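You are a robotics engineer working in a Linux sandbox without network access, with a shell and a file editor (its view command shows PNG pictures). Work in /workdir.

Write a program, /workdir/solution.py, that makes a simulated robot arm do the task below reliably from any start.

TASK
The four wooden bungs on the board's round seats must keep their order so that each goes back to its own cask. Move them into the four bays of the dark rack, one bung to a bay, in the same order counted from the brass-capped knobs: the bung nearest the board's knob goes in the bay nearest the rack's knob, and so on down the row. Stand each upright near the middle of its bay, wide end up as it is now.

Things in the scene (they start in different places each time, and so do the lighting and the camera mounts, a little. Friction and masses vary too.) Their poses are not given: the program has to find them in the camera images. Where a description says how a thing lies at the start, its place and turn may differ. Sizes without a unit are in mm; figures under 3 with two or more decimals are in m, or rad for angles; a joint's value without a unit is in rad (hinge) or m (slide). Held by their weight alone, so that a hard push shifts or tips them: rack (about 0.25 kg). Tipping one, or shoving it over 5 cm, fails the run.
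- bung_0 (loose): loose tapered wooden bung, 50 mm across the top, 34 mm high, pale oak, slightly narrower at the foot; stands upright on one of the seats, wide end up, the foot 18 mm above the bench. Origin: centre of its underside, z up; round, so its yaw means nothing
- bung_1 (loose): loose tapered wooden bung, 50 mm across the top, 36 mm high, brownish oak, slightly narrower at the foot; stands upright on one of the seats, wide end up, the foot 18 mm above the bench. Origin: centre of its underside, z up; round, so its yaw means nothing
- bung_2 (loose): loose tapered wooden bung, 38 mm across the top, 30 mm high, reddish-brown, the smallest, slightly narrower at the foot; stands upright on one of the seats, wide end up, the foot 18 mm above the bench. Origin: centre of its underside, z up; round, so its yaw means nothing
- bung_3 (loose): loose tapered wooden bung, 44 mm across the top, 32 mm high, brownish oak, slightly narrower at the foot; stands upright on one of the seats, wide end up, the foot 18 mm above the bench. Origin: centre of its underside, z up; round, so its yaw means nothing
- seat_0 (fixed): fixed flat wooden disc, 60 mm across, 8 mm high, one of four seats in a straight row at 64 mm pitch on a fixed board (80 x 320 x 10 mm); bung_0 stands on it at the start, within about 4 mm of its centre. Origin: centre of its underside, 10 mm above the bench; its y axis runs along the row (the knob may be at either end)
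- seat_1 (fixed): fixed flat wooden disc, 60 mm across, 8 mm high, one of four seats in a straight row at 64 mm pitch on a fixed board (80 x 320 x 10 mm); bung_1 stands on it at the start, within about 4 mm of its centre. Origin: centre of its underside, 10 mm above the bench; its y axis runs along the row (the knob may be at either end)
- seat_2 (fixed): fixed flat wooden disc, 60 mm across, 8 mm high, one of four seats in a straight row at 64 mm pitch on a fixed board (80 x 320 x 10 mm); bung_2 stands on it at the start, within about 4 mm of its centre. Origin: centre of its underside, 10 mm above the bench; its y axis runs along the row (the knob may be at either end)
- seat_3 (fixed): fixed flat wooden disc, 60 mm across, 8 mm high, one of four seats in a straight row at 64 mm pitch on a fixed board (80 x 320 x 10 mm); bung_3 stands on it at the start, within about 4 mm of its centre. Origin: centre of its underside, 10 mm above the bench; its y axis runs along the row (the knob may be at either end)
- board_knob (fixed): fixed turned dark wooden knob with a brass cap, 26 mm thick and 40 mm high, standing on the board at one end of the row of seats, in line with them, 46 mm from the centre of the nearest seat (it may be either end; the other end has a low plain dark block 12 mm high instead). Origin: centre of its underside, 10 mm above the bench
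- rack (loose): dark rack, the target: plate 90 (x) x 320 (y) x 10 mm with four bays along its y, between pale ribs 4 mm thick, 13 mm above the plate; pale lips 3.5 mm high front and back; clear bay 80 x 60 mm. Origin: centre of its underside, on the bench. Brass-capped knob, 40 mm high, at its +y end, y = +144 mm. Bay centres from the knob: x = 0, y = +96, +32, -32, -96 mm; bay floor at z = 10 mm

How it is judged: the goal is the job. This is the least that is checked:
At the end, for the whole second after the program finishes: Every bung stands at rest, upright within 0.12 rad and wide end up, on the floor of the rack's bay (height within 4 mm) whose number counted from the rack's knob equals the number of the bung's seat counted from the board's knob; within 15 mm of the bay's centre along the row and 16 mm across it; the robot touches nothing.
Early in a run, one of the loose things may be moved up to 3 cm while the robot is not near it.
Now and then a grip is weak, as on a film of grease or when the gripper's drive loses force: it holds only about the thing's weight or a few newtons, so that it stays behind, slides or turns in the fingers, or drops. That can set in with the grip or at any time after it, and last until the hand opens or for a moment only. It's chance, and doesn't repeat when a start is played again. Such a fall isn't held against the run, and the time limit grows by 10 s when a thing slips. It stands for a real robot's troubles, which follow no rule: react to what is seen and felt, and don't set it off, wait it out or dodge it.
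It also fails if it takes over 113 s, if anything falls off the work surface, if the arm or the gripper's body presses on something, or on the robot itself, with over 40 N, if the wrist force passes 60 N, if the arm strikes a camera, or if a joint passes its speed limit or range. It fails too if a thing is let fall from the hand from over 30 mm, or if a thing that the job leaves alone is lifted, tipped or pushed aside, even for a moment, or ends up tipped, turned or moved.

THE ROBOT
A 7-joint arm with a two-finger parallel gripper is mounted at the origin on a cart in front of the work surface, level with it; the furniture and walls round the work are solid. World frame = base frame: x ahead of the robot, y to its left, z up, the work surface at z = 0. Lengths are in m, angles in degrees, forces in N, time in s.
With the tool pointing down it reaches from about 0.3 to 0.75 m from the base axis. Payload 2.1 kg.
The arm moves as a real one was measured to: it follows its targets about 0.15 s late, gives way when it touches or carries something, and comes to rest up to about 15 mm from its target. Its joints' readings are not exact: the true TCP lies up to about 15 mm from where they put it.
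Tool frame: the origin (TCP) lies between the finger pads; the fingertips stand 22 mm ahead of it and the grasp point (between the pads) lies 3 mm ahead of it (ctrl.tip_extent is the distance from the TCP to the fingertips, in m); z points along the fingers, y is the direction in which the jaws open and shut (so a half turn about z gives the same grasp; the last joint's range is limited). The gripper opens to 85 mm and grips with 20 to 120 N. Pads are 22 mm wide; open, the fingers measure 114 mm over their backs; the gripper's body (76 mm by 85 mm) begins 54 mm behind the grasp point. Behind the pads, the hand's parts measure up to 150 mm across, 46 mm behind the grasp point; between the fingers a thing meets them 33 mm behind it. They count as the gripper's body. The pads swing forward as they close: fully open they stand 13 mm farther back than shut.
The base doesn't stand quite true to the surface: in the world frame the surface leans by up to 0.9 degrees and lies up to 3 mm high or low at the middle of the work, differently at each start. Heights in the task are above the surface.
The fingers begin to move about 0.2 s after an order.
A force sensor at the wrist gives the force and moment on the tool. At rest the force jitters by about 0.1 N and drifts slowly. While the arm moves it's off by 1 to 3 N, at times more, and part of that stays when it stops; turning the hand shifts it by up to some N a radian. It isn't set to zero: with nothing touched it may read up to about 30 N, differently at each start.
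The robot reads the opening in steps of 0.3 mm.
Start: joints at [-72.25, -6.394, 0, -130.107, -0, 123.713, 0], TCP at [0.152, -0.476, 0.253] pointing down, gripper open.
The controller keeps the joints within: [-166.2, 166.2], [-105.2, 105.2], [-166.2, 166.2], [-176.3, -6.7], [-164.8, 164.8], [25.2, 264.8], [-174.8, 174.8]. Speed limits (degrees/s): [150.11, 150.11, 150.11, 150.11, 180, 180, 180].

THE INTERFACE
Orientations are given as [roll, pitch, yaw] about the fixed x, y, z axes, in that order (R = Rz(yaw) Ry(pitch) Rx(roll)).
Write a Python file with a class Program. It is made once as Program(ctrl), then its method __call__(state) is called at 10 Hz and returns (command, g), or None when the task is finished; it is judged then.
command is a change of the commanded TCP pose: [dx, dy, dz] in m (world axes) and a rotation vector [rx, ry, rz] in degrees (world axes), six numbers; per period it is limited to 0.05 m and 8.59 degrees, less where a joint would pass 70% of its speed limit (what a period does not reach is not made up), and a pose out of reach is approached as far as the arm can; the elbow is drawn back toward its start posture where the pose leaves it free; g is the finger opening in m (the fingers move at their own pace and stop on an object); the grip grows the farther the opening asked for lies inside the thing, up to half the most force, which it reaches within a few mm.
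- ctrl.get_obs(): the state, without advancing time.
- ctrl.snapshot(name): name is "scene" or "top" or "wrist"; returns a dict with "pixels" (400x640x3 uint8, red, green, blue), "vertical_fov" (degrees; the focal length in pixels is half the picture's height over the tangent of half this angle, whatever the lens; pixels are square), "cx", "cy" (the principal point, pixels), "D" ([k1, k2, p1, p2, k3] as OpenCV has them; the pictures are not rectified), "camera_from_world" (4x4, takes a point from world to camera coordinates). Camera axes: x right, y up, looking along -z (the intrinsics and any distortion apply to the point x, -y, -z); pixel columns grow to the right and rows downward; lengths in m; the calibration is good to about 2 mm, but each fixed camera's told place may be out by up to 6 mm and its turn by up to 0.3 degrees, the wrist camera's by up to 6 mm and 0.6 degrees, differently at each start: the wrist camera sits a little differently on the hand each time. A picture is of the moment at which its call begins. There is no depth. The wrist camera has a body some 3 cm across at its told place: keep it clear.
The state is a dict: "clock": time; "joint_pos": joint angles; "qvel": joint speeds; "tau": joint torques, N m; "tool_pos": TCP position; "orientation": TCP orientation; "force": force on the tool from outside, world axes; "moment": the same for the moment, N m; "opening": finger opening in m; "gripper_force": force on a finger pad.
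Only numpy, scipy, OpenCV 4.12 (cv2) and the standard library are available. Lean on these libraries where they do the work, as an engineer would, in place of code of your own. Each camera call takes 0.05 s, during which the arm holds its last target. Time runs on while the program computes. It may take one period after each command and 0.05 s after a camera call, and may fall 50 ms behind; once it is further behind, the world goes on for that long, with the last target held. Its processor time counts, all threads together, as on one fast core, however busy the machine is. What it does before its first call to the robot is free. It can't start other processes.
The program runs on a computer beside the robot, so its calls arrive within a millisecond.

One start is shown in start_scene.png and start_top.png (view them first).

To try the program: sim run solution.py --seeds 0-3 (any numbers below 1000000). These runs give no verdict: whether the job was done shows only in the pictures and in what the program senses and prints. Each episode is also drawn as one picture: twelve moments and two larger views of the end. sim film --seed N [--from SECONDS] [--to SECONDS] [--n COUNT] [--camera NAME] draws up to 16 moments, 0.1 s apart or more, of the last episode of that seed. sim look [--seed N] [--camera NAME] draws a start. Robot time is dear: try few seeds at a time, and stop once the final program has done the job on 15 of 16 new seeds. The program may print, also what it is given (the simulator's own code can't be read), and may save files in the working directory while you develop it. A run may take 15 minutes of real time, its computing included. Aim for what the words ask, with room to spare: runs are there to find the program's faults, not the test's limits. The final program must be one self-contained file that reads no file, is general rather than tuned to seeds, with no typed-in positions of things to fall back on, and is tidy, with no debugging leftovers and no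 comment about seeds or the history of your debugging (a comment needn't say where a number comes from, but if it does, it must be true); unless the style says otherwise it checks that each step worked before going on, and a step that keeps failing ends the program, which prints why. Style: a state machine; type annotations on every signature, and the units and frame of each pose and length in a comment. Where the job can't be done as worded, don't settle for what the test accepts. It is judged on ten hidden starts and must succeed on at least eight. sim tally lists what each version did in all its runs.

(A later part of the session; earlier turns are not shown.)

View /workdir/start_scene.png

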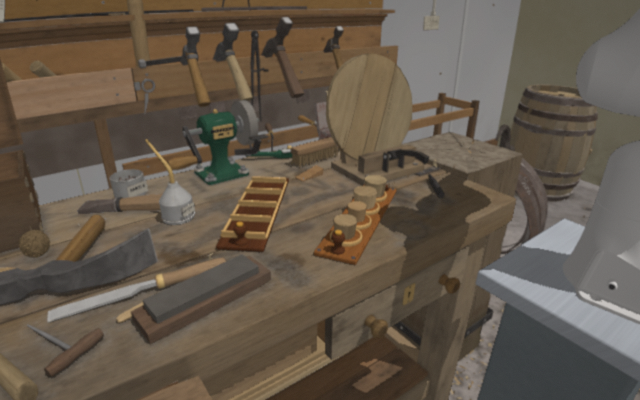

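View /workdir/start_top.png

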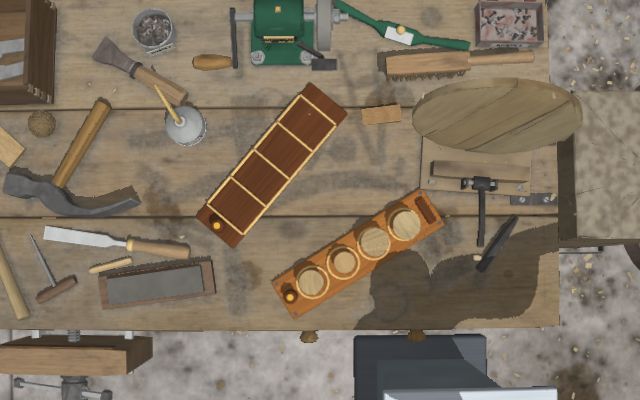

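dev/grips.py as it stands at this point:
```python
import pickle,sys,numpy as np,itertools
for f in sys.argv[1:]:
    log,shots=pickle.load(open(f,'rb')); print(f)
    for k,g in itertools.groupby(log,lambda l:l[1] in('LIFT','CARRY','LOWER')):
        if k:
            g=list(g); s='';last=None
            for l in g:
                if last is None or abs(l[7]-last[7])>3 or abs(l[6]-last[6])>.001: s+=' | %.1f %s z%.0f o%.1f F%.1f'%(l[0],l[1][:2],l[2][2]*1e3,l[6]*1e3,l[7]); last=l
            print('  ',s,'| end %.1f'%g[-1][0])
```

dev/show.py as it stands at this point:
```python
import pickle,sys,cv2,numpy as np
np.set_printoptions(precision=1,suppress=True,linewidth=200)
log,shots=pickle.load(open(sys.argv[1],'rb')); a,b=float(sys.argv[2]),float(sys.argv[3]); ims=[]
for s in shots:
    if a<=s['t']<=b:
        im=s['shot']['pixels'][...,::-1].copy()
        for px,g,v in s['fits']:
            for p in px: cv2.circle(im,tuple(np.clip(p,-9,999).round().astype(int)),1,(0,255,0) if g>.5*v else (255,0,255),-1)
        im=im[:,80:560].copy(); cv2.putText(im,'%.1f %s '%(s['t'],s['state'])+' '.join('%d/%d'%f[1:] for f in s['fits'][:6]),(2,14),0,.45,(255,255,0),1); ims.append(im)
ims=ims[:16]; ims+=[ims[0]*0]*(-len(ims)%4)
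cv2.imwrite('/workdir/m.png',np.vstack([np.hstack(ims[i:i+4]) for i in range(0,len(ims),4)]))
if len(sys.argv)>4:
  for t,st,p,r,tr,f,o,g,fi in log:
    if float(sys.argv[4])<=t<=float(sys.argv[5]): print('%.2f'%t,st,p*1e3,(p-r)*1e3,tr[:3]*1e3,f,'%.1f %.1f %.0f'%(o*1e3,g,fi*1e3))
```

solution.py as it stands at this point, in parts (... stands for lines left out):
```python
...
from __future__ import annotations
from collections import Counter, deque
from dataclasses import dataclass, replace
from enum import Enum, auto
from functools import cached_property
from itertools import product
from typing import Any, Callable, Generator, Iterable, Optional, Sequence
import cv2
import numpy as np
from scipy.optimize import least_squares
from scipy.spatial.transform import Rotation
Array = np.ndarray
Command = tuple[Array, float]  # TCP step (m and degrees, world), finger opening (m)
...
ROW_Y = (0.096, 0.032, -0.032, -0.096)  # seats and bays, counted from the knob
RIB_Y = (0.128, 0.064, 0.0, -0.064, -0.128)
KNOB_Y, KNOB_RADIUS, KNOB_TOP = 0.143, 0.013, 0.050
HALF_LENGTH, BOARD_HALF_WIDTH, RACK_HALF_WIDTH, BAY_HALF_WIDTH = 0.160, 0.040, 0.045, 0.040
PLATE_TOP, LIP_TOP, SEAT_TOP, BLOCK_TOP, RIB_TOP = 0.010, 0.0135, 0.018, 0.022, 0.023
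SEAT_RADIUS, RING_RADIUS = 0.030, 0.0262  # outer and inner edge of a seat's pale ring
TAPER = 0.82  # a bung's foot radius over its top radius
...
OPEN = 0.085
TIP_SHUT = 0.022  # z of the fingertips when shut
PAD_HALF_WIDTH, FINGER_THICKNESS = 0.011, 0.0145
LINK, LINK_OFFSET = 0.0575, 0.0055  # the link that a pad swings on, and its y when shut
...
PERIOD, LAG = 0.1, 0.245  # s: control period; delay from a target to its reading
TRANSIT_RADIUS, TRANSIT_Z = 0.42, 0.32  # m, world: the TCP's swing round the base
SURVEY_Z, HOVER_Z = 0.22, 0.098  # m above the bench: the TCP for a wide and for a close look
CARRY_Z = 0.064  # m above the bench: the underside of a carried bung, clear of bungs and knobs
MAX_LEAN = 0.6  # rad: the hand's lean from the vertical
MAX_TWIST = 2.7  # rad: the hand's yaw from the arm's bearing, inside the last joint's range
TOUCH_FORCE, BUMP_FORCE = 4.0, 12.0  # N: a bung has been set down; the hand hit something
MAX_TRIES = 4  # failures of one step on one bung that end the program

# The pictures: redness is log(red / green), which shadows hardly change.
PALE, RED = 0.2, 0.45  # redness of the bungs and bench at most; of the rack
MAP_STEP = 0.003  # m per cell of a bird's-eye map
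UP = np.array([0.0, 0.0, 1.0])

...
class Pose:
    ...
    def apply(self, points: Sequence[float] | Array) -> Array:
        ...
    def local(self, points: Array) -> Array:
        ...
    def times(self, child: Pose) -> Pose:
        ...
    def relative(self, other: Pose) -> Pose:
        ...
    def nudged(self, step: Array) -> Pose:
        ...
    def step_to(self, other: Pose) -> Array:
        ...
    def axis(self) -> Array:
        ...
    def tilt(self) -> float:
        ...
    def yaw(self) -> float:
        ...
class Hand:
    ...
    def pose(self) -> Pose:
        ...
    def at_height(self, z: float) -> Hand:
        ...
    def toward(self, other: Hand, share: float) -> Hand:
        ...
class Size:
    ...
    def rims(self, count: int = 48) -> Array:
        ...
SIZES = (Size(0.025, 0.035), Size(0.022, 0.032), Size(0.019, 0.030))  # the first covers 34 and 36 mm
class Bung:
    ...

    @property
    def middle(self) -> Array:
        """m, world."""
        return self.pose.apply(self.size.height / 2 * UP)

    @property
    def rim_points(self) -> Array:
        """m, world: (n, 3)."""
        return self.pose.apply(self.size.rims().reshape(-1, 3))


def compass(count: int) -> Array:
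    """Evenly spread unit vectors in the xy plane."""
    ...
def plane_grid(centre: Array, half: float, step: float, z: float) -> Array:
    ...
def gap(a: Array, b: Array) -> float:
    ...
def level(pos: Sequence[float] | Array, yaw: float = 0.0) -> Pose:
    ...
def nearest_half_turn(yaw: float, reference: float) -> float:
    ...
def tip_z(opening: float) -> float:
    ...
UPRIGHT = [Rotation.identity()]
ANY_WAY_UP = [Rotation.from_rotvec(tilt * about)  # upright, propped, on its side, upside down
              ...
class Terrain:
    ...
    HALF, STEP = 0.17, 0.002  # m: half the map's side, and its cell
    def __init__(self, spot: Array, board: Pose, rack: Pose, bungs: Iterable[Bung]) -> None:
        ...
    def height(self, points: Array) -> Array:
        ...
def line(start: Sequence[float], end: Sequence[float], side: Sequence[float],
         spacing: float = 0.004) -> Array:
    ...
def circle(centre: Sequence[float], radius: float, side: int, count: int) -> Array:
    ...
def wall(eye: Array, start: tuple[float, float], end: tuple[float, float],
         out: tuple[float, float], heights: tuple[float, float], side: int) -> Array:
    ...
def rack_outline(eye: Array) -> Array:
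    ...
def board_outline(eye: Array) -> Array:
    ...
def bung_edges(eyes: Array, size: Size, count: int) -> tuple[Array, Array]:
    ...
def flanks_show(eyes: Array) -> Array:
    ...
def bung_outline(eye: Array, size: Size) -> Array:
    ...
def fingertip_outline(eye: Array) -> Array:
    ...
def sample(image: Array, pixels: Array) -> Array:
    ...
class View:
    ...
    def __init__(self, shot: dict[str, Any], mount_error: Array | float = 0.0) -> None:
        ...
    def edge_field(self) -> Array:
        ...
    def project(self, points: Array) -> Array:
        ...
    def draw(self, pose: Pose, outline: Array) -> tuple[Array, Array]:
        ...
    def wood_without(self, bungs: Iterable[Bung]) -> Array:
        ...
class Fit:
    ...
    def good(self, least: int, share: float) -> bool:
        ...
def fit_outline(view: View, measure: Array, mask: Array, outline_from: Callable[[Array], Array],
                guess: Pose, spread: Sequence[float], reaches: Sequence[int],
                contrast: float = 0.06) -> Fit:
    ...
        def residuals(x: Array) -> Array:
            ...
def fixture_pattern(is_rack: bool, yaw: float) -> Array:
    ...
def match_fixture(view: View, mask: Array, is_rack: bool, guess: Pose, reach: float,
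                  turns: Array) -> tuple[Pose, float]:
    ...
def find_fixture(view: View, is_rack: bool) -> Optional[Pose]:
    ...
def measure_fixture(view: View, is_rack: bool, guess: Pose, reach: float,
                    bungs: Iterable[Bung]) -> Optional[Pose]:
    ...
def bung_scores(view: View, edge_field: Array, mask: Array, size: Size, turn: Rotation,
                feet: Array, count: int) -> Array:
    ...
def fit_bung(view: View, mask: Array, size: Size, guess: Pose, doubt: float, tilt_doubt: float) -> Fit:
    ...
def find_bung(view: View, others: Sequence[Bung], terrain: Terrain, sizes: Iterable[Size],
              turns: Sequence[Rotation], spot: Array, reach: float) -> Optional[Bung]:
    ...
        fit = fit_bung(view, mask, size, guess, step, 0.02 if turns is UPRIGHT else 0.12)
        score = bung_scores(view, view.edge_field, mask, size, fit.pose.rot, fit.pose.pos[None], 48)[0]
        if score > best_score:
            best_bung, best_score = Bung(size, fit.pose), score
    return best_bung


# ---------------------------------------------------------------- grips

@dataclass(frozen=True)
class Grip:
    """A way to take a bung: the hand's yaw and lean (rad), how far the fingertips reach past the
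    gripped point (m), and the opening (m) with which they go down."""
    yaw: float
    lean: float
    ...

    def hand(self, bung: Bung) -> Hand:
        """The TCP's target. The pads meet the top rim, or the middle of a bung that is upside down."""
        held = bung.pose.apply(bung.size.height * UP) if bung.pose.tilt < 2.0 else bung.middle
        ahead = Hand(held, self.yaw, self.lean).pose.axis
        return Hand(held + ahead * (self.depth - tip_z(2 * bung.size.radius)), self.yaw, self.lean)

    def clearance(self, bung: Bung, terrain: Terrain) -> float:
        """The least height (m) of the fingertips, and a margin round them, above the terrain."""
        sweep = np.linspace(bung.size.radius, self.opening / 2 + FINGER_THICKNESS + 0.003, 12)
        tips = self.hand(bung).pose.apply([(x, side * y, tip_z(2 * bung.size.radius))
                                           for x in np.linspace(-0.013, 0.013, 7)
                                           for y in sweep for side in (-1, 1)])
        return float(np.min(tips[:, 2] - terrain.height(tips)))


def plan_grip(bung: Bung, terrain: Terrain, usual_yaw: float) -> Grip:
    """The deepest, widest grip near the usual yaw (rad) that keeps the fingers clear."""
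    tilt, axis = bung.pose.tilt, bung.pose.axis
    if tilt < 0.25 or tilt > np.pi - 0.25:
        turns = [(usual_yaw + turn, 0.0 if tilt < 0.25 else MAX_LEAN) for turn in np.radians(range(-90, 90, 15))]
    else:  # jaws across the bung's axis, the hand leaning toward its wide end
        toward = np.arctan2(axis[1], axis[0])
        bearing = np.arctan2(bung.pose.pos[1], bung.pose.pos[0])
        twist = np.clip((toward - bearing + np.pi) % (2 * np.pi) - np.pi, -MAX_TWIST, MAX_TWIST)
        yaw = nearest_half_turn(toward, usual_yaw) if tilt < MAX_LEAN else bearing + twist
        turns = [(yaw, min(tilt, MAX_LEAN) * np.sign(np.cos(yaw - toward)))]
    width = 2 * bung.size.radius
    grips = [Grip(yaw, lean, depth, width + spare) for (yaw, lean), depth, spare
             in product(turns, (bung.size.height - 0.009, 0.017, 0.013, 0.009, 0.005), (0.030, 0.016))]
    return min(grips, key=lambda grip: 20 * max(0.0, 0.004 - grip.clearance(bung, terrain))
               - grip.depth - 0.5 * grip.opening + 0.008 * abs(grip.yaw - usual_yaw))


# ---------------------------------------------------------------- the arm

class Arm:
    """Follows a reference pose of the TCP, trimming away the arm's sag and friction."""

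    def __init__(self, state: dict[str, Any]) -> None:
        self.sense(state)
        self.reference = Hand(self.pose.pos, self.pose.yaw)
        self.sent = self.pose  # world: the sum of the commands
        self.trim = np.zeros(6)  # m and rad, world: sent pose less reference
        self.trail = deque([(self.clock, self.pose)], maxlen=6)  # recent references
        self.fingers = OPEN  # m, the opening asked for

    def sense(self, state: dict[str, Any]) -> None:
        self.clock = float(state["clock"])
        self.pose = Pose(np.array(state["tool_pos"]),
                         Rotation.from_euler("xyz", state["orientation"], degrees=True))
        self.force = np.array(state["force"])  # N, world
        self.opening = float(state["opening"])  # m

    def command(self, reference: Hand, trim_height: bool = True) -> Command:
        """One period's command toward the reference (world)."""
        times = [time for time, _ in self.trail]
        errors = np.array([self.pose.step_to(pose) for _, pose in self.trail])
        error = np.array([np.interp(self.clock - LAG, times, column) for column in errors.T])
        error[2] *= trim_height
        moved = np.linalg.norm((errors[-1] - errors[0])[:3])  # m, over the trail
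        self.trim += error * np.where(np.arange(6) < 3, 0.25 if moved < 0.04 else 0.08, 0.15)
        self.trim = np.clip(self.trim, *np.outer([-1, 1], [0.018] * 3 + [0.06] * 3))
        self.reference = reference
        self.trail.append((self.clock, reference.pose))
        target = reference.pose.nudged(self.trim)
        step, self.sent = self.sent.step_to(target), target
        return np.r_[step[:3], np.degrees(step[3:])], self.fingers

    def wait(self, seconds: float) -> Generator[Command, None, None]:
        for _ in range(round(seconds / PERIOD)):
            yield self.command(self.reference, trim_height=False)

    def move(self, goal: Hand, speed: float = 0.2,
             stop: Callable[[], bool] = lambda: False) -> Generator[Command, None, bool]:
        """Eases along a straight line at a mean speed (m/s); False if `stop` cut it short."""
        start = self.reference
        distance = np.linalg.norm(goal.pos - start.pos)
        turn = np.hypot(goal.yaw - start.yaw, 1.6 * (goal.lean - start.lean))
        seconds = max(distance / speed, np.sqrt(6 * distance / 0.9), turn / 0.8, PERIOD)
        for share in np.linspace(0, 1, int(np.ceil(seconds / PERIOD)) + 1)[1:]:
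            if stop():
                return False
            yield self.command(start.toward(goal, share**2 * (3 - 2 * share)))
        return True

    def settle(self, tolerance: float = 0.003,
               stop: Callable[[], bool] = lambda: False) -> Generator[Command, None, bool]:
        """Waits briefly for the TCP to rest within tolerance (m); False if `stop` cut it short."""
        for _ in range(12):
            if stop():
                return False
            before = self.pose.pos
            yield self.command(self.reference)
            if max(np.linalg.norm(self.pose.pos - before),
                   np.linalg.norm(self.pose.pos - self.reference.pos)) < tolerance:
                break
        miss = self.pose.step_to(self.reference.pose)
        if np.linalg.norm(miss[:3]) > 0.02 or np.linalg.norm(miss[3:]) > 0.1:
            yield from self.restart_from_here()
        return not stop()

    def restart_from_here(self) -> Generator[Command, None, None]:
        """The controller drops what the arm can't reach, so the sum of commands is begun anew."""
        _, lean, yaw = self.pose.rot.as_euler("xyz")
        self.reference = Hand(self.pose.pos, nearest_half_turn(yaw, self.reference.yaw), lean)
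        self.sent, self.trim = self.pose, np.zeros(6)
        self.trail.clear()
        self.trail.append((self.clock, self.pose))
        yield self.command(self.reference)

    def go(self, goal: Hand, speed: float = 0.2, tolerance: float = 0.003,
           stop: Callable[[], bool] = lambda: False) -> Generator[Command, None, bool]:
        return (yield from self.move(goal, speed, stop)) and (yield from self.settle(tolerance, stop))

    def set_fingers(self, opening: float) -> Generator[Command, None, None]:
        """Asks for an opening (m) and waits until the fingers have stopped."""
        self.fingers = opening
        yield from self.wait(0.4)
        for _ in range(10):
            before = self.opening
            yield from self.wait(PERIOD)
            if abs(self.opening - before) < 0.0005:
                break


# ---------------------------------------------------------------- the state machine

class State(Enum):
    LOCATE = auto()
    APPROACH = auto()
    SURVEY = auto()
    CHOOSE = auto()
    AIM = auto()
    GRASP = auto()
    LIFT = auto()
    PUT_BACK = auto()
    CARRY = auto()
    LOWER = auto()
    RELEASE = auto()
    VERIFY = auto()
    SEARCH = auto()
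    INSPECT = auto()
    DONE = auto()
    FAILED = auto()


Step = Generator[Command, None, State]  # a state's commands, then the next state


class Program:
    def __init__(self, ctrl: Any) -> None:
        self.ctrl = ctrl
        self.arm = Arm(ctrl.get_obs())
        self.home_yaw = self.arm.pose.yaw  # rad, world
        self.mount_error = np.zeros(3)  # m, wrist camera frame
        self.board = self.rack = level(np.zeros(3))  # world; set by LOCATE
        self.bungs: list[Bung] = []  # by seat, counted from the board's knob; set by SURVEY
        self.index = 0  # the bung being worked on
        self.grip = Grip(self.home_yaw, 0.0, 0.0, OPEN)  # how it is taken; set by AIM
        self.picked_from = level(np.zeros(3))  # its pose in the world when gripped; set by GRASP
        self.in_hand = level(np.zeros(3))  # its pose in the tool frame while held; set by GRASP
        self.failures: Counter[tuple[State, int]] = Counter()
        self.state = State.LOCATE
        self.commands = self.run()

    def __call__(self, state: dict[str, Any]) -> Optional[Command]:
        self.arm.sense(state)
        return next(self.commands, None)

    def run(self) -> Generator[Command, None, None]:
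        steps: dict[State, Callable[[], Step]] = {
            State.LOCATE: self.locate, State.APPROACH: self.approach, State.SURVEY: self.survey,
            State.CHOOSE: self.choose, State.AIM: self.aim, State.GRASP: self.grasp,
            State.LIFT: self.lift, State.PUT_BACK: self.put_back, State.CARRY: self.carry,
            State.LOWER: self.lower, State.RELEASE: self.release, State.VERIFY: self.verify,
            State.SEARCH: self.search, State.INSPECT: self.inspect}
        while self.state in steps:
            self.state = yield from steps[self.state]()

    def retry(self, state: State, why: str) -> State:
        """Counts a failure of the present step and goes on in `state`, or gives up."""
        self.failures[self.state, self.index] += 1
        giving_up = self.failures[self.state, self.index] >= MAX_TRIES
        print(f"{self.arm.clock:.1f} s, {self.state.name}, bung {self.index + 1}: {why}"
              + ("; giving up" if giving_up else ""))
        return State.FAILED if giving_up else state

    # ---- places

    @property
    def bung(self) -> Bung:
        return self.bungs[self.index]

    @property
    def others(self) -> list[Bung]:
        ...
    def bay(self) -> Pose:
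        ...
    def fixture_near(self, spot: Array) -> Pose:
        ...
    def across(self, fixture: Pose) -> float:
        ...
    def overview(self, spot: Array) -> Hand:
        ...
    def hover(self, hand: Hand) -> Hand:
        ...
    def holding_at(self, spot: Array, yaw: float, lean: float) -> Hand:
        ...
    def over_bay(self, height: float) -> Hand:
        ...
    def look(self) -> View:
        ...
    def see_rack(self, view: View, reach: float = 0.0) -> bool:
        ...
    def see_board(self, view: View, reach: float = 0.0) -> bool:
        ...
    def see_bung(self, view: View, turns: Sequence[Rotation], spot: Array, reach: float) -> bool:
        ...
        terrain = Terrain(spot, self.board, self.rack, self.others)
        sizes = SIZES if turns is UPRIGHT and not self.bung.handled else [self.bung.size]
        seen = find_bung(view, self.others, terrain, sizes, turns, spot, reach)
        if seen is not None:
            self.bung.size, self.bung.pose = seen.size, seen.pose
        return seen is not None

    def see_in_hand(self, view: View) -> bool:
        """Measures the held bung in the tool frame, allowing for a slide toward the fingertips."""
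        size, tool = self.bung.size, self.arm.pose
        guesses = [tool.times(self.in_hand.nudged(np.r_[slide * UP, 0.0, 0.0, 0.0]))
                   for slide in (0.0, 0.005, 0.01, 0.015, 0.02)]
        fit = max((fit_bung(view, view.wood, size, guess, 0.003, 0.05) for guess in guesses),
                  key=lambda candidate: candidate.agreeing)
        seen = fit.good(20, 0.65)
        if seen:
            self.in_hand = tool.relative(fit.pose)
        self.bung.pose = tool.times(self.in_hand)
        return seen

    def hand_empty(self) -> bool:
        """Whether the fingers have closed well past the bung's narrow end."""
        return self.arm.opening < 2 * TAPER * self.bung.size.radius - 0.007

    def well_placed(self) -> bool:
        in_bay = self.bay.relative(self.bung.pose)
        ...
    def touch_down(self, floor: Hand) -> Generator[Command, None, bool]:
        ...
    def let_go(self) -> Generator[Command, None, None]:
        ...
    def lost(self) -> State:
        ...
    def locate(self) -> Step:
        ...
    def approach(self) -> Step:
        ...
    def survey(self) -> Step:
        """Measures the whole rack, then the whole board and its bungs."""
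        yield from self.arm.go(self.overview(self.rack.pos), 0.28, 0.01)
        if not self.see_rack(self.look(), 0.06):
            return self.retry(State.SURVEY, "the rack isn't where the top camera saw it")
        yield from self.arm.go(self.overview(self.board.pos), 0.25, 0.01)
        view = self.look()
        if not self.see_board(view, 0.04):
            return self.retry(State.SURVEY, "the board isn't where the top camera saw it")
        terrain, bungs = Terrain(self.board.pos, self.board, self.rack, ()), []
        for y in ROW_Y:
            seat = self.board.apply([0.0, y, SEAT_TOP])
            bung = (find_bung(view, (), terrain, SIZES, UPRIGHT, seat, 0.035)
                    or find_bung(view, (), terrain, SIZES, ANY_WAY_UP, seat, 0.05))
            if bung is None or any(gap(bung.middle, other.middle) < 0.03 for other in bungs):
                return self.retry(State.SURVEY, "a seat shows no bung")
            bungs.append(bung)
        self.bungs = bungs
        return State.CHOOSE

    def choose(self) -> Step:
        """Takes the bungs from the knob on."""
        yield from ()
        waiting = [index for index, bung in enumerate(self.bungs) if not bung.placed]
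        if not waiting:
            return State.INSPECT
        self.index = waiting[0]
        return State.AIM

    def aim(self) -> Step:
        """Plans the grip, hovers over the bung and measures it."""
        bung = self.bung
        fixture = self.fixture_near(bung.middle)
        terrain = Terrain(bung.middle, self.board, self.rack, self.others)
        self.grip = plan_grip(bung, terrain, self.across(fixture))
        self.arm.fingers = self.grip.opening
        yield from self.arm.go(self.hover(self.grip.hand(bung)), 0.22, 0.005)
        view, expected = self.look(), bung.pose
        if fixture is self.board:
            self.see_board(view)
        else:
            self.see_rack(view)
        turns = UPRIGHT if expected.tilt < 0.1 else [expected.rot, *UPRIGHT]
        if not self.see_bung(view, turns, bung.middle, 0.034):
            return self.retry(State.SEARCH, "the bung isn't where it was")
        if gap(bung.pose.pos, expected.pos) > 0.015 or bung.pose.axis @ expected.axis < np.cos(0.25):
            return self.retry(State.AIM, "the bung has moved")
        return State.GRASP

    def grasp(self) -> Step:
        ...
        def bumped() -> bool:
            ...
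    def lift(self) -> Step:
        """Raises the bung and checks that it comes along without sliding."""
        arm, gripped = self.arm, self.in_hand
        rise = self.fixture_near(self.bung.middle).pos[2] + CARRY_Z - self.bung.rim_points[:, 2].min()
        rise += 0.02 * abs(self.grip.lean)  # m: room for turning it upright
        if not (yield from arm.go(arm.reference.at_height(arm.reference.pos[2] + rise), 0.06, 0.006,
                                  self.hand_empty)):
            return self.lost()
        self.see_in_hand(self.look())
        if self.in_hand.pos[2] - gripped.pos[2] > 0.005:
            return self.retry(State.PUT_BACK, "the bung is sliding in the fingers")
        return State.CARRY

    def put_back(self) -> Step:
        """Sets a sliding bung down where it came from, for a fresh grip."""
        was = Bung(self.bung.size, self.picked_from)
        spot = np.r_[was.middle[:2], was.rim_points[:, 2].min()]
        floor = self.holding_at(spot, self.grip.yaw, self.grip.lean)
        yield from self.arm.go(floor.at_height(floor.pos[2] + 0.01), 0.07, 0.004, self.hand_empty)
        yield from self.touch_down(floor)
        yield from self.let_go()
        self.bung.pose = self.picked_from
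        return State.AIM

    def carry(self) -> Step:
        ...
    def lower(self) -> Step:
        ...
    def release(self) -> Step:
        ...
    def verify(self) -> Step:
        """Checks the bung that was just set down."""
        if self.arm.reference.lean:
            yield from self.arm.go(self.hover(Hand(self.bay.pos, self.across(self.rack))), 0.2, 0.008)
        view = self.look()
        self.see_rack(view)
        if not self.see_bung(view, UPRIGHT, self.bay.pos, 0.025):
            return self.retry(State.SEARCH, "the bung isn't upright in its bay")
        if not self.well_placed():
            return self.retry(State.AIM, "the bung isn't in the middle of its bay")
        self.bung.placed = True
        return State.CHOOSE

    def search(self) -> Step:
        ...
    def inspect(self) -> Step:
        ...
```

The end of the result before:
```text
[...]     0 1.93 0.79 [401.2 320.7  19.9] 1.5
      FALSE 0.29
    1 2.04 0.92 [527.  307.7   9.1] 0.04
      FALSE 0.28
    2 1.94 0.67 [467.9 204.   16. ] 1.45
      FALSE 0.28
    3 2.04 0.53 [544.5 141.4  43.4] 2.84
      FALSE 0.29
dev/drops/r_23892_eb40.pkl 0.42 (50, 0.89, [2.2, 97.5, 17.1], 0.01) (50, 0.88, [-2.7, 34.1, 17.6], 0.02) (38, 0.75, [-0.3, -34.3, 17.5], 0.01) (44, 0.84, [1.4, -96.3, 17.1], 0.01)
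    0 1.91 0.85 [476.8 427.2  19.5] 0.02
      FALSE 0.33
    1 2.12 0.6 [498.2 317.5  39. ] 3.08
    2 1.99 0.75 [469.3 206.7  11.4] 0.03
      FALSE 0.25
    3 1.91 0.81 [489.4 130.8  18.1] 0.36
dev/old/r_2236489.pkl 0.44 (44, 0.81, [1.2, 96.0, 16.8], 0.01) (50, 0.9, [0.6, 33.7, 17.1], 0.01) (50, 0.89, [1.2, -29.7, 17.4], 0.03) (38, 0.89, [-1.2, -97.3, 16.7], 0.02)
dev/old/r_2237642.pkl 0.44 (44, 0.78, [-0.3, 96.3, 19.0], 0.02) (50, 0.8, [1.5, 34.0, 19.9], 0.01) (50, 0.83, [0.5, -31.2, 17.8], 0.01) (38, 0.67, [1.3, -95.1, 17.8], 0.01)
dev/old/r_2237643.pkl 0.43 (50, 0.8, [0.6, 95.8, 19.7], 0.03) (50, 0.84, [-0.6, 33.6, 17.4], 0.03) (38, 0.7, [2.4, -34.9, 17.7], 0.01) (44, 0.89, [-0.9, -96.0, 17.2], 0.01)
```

```bash
cd /workdir; sed -i 's/None, 0.25$/None, 0.45/' solution.py; cat > dev/drop.py <<'E'
_Q=Program
class Program(_Q):
    rng=np.random.default_rng(); when=None; todo=None
    def tamper(s,r):
        if s.todo is None: s.todo={0,int(s.rng.integers(1,4))}
        if s.state==State.CARRY:
            if s.when is None and s.index in s.todo: s.when=s.arm.clock+s.rng.uniform(.2,1.3); s.todo.remove(s.index)
            if s.when and 0<s.arm.clock-s.when<.25: return r[0],2*s.bung.size.radius+.002
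        else: s.when=None
        return r
    def grasp(s):
        b=s.bung
        if b.handled: print('  regrip tilt %.2f'%b.pose.tilt,b.pose.pos*1e3,'yaw %.0f lean %.0f depth %.0f open %.0f'%(np.degrees(s.grip.yaw),np.degrees(s.grip.lean),s.grip.depth*1e3,s.grip.opening*1e3))
        return (yield from super().grasp())
E
cat solution.py dev/hook.py dev/drop.py > devsol.py; sim run devsol.py --seeds 1,2,6,13
```

```text
seed 1: stopped at 78.06 s: the program stopped with an error, or used up its computing time (78.06 s, 7.11 s of it while the program computed)
  peaks (forces smoothed over 0.04 s; joint_speed as a share of its limit): {'wrist_N': 6.69, 'joint_speed': 0.41}
  printed:
    Traceback (most recent call last):
      File "/workdir/devsol.py", line 1121, in __call__
        print('mount',s.mount_error*1e3,'final',[(int(b.size.radius*2e3),(s.bay(i).local(b.pose.pos)*1e3).round(1).tolist()) for i,b in enumerate(s.bungs)],s.state.name)
                                                                          ~~~~~^^^
    TypeError: 'Pose' object is not callable
    12.2 s, CARRY, bung 1: the bung slipped out of the fingers
      regrip tilt 0.96 [547.9 321.4  19.3] yaw -125 lean 34 depth 26 open 80
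    50.9 s, CARRY, bung 3: the bung slipped out of the fingers
      regrip tilt 0.00 [492.2 229.8  11. ] yaw -45 lean 0 depth 21 open 68
    78.0 s: all four bungs stand in their bays
    dev/r_24373_34f2.pkl
seed 2: stopped at 65.48 s: the program stopped with an error, or used up its computing time (65.48 s, 6.48 s of it while the program computed)
  peaks (forces smoothed over 0.04 s; joint_speed as a share of its limit): {'wrist_N': 7.45, 'joint_speed': 0.32}
  printed:
    Traceback (most recent call last):
      File "/workdir/devsol.py", line 1121, in __call__
        print('mount',s.mount_error*1e3,'final',[(int(b.size.radius*2e3),(s.bay(i).local(b.pose.pos)*1e3).round(1).tolist()) for i,b in enumerate(s.bungs)],s.state.name)
                                                                          ~~~~~^^^
    TypeError: 'Pose' object is not callable
    13.1 s, CARRY, bung 1: the bung slipped out of the fingers
      regrip tilt 0.01 [485.6 362.   11.6] yaw -51 lean 0 depth 26 open 80
    48.9 s, CARRY, bung 3: the bung slipped out of the fingers
    65.4 s: all four bungs stand in their bays
    dev/r_24373_764b.pkl
seed 6: stopped at 78.12 s: the program stopped with an error, or used up its computing time (78.12 s, 6.87 s of it while the program computed)
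  peaks (forces smoothed over 0.04 s; joint_speed as a share of its limit): {'wrist_N': 6.92, 'joint_speed': 0.42}
  printed:
    Traceback (most recent call last):
      File "/workdir/devsol.py", line 1121, in __call__
        print('mount',s.mount_error*1e3,'final',[(int(b.size.radius*2e3),(s.bay(i).local(b.pose.pos)*1e3).round(1).tolist()) for i,b in enumerate(s.bungs)],s.state.name)
                                                                          ~~~~~^^^
    TypeError: 'Pose' object is not callable
    13.2 s, CARRY, bung 1: the bung slipped out of the fingers
      regrip tilt 0.01 [504.  360.2   2.8] yaw -46 lean 0 depth 17 open 80
    51.0 s, LOWER, bung 3: the bung slipped out of the fingers
      regrip tilt 0.01 [640.5 327.2  12.1] yaw -47 lean 0 depth 26 open 80
    78.1 s: all four bungs stand in their bays
    dev/r_24373_a8e3.pkl
seed 13: stopped at 84.72 s: the program stopped with an error, or used up its computing time (84.72 s, 9.22 s of it while the program computed)
  peaks (forces smoothed over 0.04 s; joint_speed as a share of its limit): {'wrist_N': 6.96, 'joint_speed': 0.4}
  printed:
    Traceback (most recent call last):
      File "/workdir/devsol.py", line 1121, in __call__
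        print('mount',s.mount_error*1e3,'final',[(int(b.size.radius*2e3),(s.bay(i).local(b.pose.pos)*1e3).round(1).tolist()) for i,b in enumerate(s.bungs)],s.state.name)
                                                                          ~~~~~^^^
    TypeError: 'Pose' object is not callable
    12.3 s, CARRY, bung 1: the bung slipped out of the fingers
      regrip tilt 0.02 [365.4 294.1  12.3] yaw -51 lean 0 depth 26 open 80
    34.9 s, CARRY, bung 2: the bung slipped out of the fingers
      regrip tilt 0.01 [422.8 267.9  10.9] yaw -51 lean 0 depth 26 open 80
    68.2 s, LIFT, bung 4: the bung slipped out of the fingers
      regrip tilt 0.01 [620.5 295.3  17.7] yaw -47 lean 0 depth 23 open 74
    84.7 s: all four bungs stand in their bays
    dev/r_24373_5390.pkl
seed 1 drawn, picture: /workdir/pics/film_16_1.png
seed 2 drawn, picture: /workdir/pics/film_16_2.png
seed 6 drawn, picture: /workdir/pics/film_16_6.png
seed 13 drawn, picture: /workdir/pics/film_16_13.png
4 run
```

```bash
cd /workdir; wc -l solution.py; sed -i 's/(s.bay(i).local(b.pose.pos)\*1e3)/((s.rack.local(b.pose.pos)-[0,ROW_Y[i],.01])*1e3)/' dev/hook.py; python3 dev/grips.py dev/r_*; python3 dev/show.py dev/r_24373_34f2.pkl 8 42; sim film --seed 1 --from 14 --to 32 --n 16
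```

View /workdir/m.png

```text
1092 solution.py
dev/r_24373_34f2.pkl
    | 10.2 LI z47 o46.4 F61.3 | 11.9 CA z88 o51.9 F0.0 | 12.1 CA z89 o38.6 F0.0 | end 12.1
    | 21.6 LI z36 o47.8 F60.1 | 21.6 LI z35 o46.4 F32.0 | 21.8 LI z35 o46.8 F15.9 | end 29.9
    | 36.9 LI z48 o40.3 F60.4 | end 43.6
    | 48.7 LI z47 o35.9 F59.8 | 50.6 CA z98 o40.0 F0.0 | 50.8 CA z100 o26.8 F0.0 | end 50.8
    | 57.7 LI z42 o35.9 F60.0 | end 63.1
    | 68.2 LI z46 o46.4 F61.4 | 68.8 LI z65 o47.5 F14.4 | 68.9 LI z76 o46.4 F61.3 | end 75.2
dev/r_24373_5390.pkl
    | 9.7 LI z48 o46.4 F61.3 | 9.8 LI z48 o46.8 F34.3 | 9.9 LI z48 o48.1 F4.3 | 10.1 LI z51 o46.4 F61.3 | 11.9 CA z95 o51.9 F0.0 | 12.2 CA z98 o38.6 F0.0 | end 12.2
    | 21.1 LI z42 o46.4 F61.3 | end 26.3
    | 32.5 LI z48 o46.1 F61.4 | 33.2 LI z75 o47.5 F17.1 | 34.6 CA z97 o51.9 F0.0 | 34.8 CA z101 o38.6 F0.0 | end 34.8
    | 41.9 LI z39 o46.1 F61.4 | end 47.8
    | 54.4 LI z48 o35.9 F60.1 | end 61.0
    | 67.4 LI z47 o40.0 F60.4 | 67.5 LI z47 o40.7 F33.5 | 67.6 LI z47 o42.0 F2.2 | 68.1 LI z80 o33.2 F0.0 | end 68.1
    | 75.1 LI z48 o40.0 F60.3 | end 81.8
dev/r_24373_764b.pkl
    | 10.7 LI z46 o45.8 F61.2 | 10.8 LI z46 o46.1 F34.1 | 10.9 LI z46 o47.1 F6.6 | 12.8 CA z94 o51.9 F0.0 | 13.0 CA z93 o38.6 F0.0 | end 13.0
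    | 20.2 LI z41 o45.8 F61.3 | end 26.3
    | 33.4 LI z45 o35.9 F59.8 | end 38.9
    | 46.0 LI z44 o40.7 F60.4 | 48.6 CA z91 o46.1 F0.0 | 48.8 CA z91 o32.9 F0.0 | end 48.8
    | 57.2 LI z43 o46.4 F61.3 | end 62.7
dev/r_24373_a8e3.pkl
    | 11.0 LI z50 o46.4 F61.4 | 12.9 CA z97 o51.9 F0.0 | 13.1 CA z97 o38.6 F0.0 | end 13.1
    | 22.1 LI z41 o46.4 F61.3 | end 28.5
    | 35.6 LI z50 o40.0 F60.3 | end 41.2
    | 48.2 LI z48 o46.4 F61.3 | 50.7 LO z96 o51.9 F0.0 | end 50.7
    | 57.6 LI z42 o46.4 F61.3 | end 61.8
    | 69.1 LI z52 o35.9 F59.8 | end 75.3
picture: /workdir/pics/part_0_1.png
```

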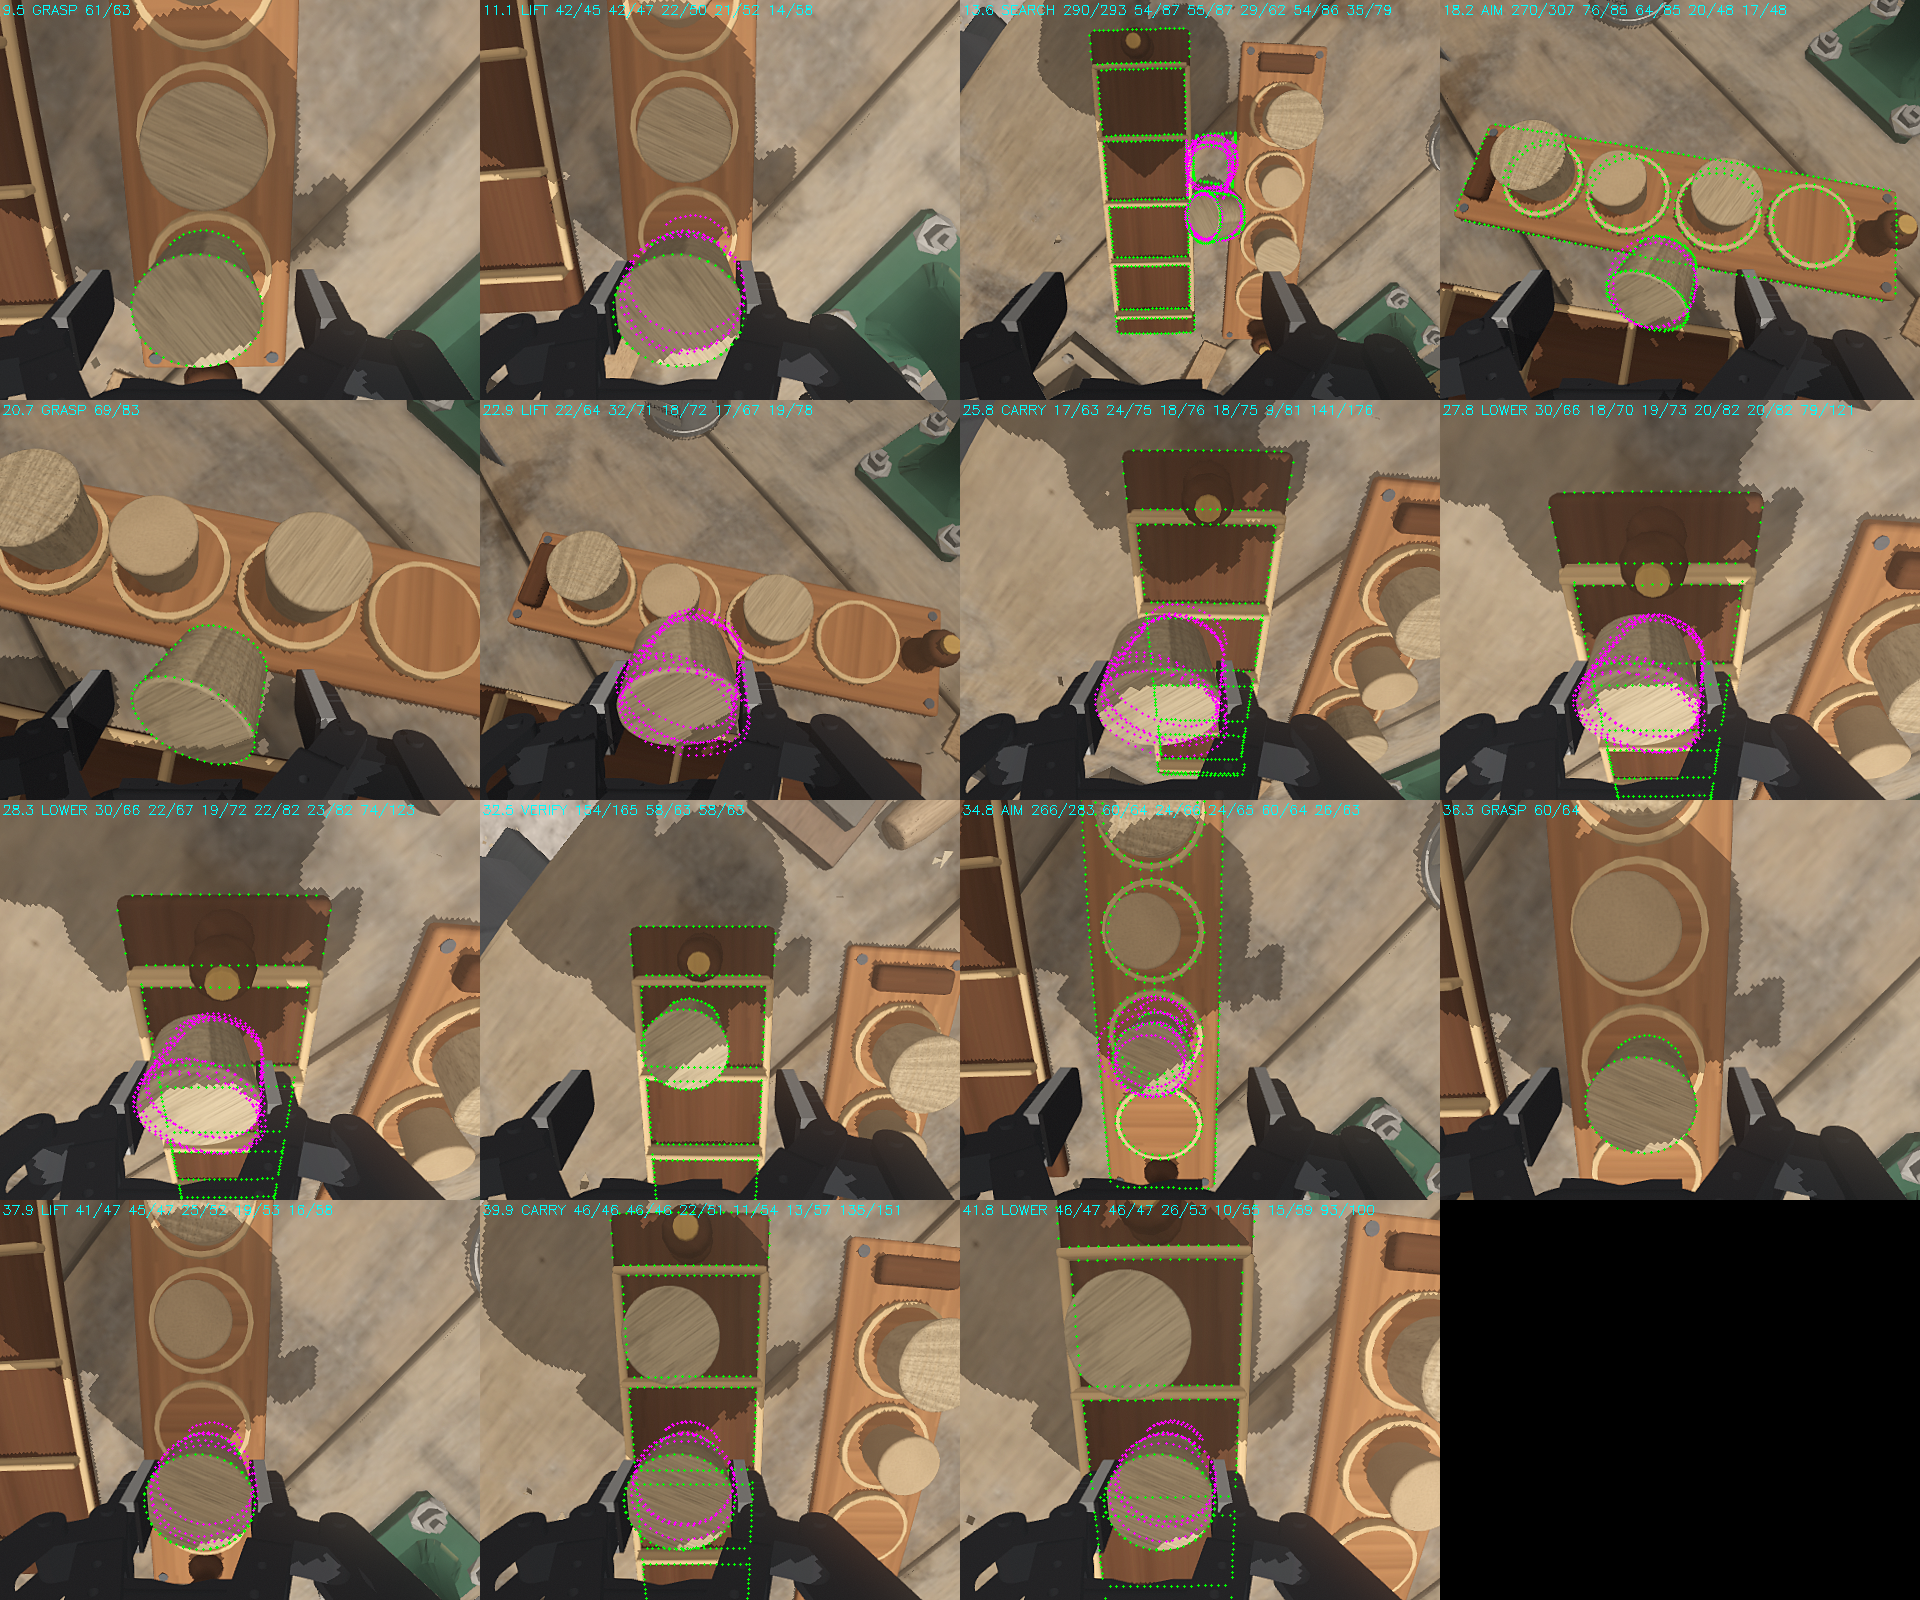

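```bash
cd /workdir; mv dev/r_* dev/old; python3 - <<'E'
s=open('solution.py').read()
def rep(a,b,n=1):
    global s
    assert s.count(a)==n,(a,s.count(a)); s=s.replace(a,b)
def between(a,b,new):
    global s
    i=s.index(a); j=s.index(b,i); s=s[:i]+new+s[j:]
rep('''    @property
    def rim_points''','''    @property
    def held_point(self) -> Array:
        """m, world: between the pads, which meet the top rim, or the side if it is upside down."""
        return self.pose.apply(self.size.height * UP) if self.pose.tilt < 2.0 else self.middle

    @property
    def rim_points''')
between('''        """The TCP's target. The pads''','    def clearance','''        """The TCP's target."""
        ahead = Hand(bung.held_point, self.yaw, self.lean).pose.axis
        return Hand(bung.held_point + ahead * (self.depth - tip_z(2 * bung.size.radius)), self.yaw, self.lean)

''')
rep('''# ---------------------------------------------------------------- grips
''','''def find_held_bung(view: View, tool: Pose, size: Size, last: Pose) -> Optional[Pose]:
    """The held bung's pose in the tool frame. The pads centre it and square it to themselves,
    but since its last pose there it may have slid between them or swung about the jaws' axis."""
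    top = last.apply(size.height * UP) * [1, 0, 1]
    slides = np.array(list(product(np.arange(-0.006, 0.007, 0.002), [0.0], np.arange(-0.008, 0.025, 0.002))))
    blurred = cv2.GaussianBlur(view.edge_field, (0, 0), 2.0)
    rough = []
    for swing in np.arange(-0.6, 0.61, 0.15):
        turn = Rotation.from_rotvec([0.0, np.arctan2(last.axis[0], last.axis[2]) + swing, 0.0])
        feet = tool.apply(top + slides - turn.apply(size.height * UP))
        scores = bung_scores(view, blurred, view.wood, size, tool.rot * turn, feet, 48)
        rough.append((scores.max(), Pose(feet[scores.argmax()], tool.rot * turn)))
    guesses = [tool.times(last)] + [guess for _, guess in sorted(rough, key=lambda entry: -entry[0])[:3]]
    fit = max((fit_bung(view, view.wood, size, guess, 0.002, 0.06) for guess in guesses),
              key=lambda candidate: candidate.agreeing)
    return tool.relative(fit.pose) if fit.good(20, 0.6) else None


# ---------------------------------------------------------------- grips
''')
between("    def see_in_hand","    def hand_empty",'''    def see_in_hand(self, view: View) -> None:
        """Measures the held bung; if it can't be made out, it is taken to sit as it did."""
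        self.in_hand = find_held_bung(view, self.arm.pose, self.bung.size, self.in_hand) or self.in_hand
        self.bung.pose = self.arm.pose.times(self.in_hand)

''')
between("    def choose","    def aim","")
rep("    CHOOSE = auto()\n","")
rep("State.CHOOSE: self.choose, ","")
rep("return State.CHOOSE","return self.next_bung()",3)
rep("    # ---- places\n",'''    def next_bung(self) -> State:
        """Turns to the first bung from the knob that isn't placed yet."""
        for self.index, bung in enumerate(self.bungs):
            if not bung.placed:
                return State.AIM
        return State.INSPECT

    # ---- places
''')
rep("bung.pose.axis @ expected.axis < np.cos(0.25)","bung.pose.axis @ expected.axis < np.cos(0.15)")
rep('''State.AIM, "the bung has moved"''','''State.AIM, "the bung lies differently than planned for"''')
rep('''        if self.in_hand.pos[2] - gripped.pos[2] > 0.005:
            return self.retry(State.PUT_BACK, "the bung is sliding in the fingers")
''','''        if arm.grip_force < LEAST_GRIP:
            return self.retry(State.PUT_BACK, "the grip is too weak to carry the bung")
        if self.in_hand.pos[2] - gripped.pos[2] > 0.008:
            return self.retry(State.PUT_BACK, "the bung has slid toward the fingertips")
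''')
rep('Sets a sliding bung down','Sets a poorly held bung down')
rep('''        self.opening = float(state["opening"])  # m
''','''        self.opening = float(state["opening"])  # m
        self.grip_force = float(state["gripper_force"])  # N
''')
rep("MAX_TRIES = 4","LEAST_GRIP = 4.0  # N on a pad: with less, a bung may slide out under its own weight\nMAX_TRIES = 5")
open('solution.py','w').write(s)
E
cat > dev/topple.py <<'E'
_Q=Program
class Program(_Q):
    rng=np.random.default_rng(); todo=None
    def carry(s):
        if s.todo is None: s.todo={int(s.rng.integers(0,3))}
        if s.index in s.todo:
            s.todo.remove(s.index); a=s.arm
            side=np.sign(s.rack.local(s.board.pos)[0])
            spot=s.rack.apply([side*s.rng.uniform(.048,.056),s.rng.uniform(-.1,.02),.07])
            yield from a.go(s.holding_at(spot,s.across(s.rack),s.rng.choice([0,-.5])))
            a.fingers=OPEN; yield from a.wait(.6)
            return s.lost()
        return (yield from super().carry())
    def grasp(s):
        b=s.bung
        if b.handled: print('  %.1f regrip tilt %.2f'%(s.arm.clock,b.pose.tilt),b.pose.pos*1e3,'yaw %.0f lean %.0f depth %.0f open %.0f'%(np.degrees(s.grip.yaw),np.degrees(s.grip.lean),s.grip.depth*1e3,s.grip.opening*1e3))
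        return (yield from super().grasp())
E
cat solution.py dev/hook.py dev/topple.py > devsol.py; sim run devsol.py --seeds 3,4,11,31
```

```text
seed 3: ran (46.77 s, 11.92 s of it while the program computed)
  peaks (forces smoothed over 0.04 s; joint_speed as a share of its limit): {'wrist_N': 4.89, 'joint_speed': 0.33}
  printed:
    13.3 s, CARRY, bung 1: the bung slipped out of the fingers
    19.2 s, AIM, bung 1: the bung isn't where it was
    29.6 s, AIM, bung 1: the bung lies differently than planned for
    30.7 s, AIM, bung 1: the bung isn't where it was
    38.0 s, AIM, bung 1: the bung isn't where it was
    45.3 s, AIM, bung 1: the bung isn't where it was; giving up
    dev/r_24549_17c3.pkl
    mount [-0.7  1.6 -3.3] final [(50, [49.5, -174.5, 20.3]), (50, [122.2, -60.7, 6.1]), (44, [113.0, 70.8, 8.1]), (38, [113.7, 196.2, 7.1])] FAILED
seed 4: stopped at 22.93 s: the arm or the gripper's body pressed on something with over 40 N (gripper body on head_jig_c4) (22.93 s, 3.43 s of it while the program computed)
  peaks (forces smoothed over 0.04 s; joint_speed as a share of its limit): {'wrist_N': 40.01, 'joint_speed': 0.42}
  printed:
    14.9 s, CARRY, bung 1: the bung slipped out of the fingers
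      21.4 regrip tilt 1.43 [572.9 193.8  25. ] yaw -94 lean 34 depth 13 open 66
seed 11: ran (94.88 s, 7.88 s of it while the program computed)
  peaks (forces smoothed over 0.04 s; joint_speed as a share of its limit): {'wrist_N': 7.19, 'joint_speed': 0.42}
  printed:
    42.7 s, CARRY, bung 3: the bung slipped out of the fingers
      48.1 regrip tilt 3.11 [511.  260.   27.5] yaw -1 lean 34 depth 5 open 68
    60.5 s, VERIFY, bung 3: the bung isn't upright in its bay
      65.6 regrip tilt 1.54 [568.8 385.   24.2] yaw -53 lean 34 depth 5 open 68
    93.3 s: all four bungs stand in their bays
    dev/r_24549_7554.pkl
    mount [0.9 5.  2.6] final [(50, [1.1, -0.2, -1.1]), (50, [2.2, 0.4, -0.7]), (38, [2.0, -0.9, -0.9]), (44, [1.9, -0.6, -0.0])] DONE
seed 31: ran (108.11 s, 15.36 s of it while the program computed)
  peaks (forces smoothed over 0.04 s; joint_speed as a share of its limit): {'wrist_N': 34.62, 'joint_speed': 0.45}
  printed:
    39.2 s, LIFT, bung 3: the grip is too weak to carry the bung
    41.0 s, AIM, bung 3: the bung lies differently than planned for
      41.7 regrip tilt 0.03 [492.  192.3  17.5] yaw -29 lean 0 depth 26 open 80
    48.2 s, CARRY, bung 3: the bung slipped out of the fingers
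    55.1 s, AIM, bung 3: the bung isn't where it was
      63.1 regrip tilt 1.48 [615.3 227.1  23.4] yaw -127 lean 34 depth 9 open 80
    65.5 s, GRASP, bung 3: the fingers met something on the way down
      73.3 regrip tilt 1.48 [615.4 227.   22.3] yaw -126 lean 34 depth 9 open 80
    75.6 s, GRASP, bung 3: the fingers met something on the way down
      83.6 regrip tilt 1.48 [615.4 226.9  22.4] yaw -125 lean 34 depth 9 open 80
    86.0 s, GRASP, bung 3: the fingers met something on the way down
      93.8 regrip tilt 1.48 [615.4 226.8  22.6] yaw -125 lean 34 depth 9 open 80
    96.7 s, GRASP, bung 3: the fingers met something on the way down
      104.5 regrip tilt 1.48 [615.3 227.3  22.4] yaw -128 lean 34 depth 9 open 80
    106.8 s, GRASP, bung 3: the fingers met something on the way down; giving up
    dev/r_24549_52b0.pkl
    mount [ 3.4 -1.6 -1.9] final [(44, [1.3, -1.4, -0.9]), (50, [2.1, -1.0, -0.5]), (50, [-66.5, -118.8, 8.5]), (38, [-178.9, -62.4, 6.2])] FAILED
seed 3 drawn, picture: /workdir/pics/film_20_3.png
seed 4 drawn, picture: /workdir/pics/film_20_4.png
seed 11 drawn, picture: /workdir/pics/film_20_11.png
seed 31 drawn, picture: /workdir/pics/film_20_31.png
4 run
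```

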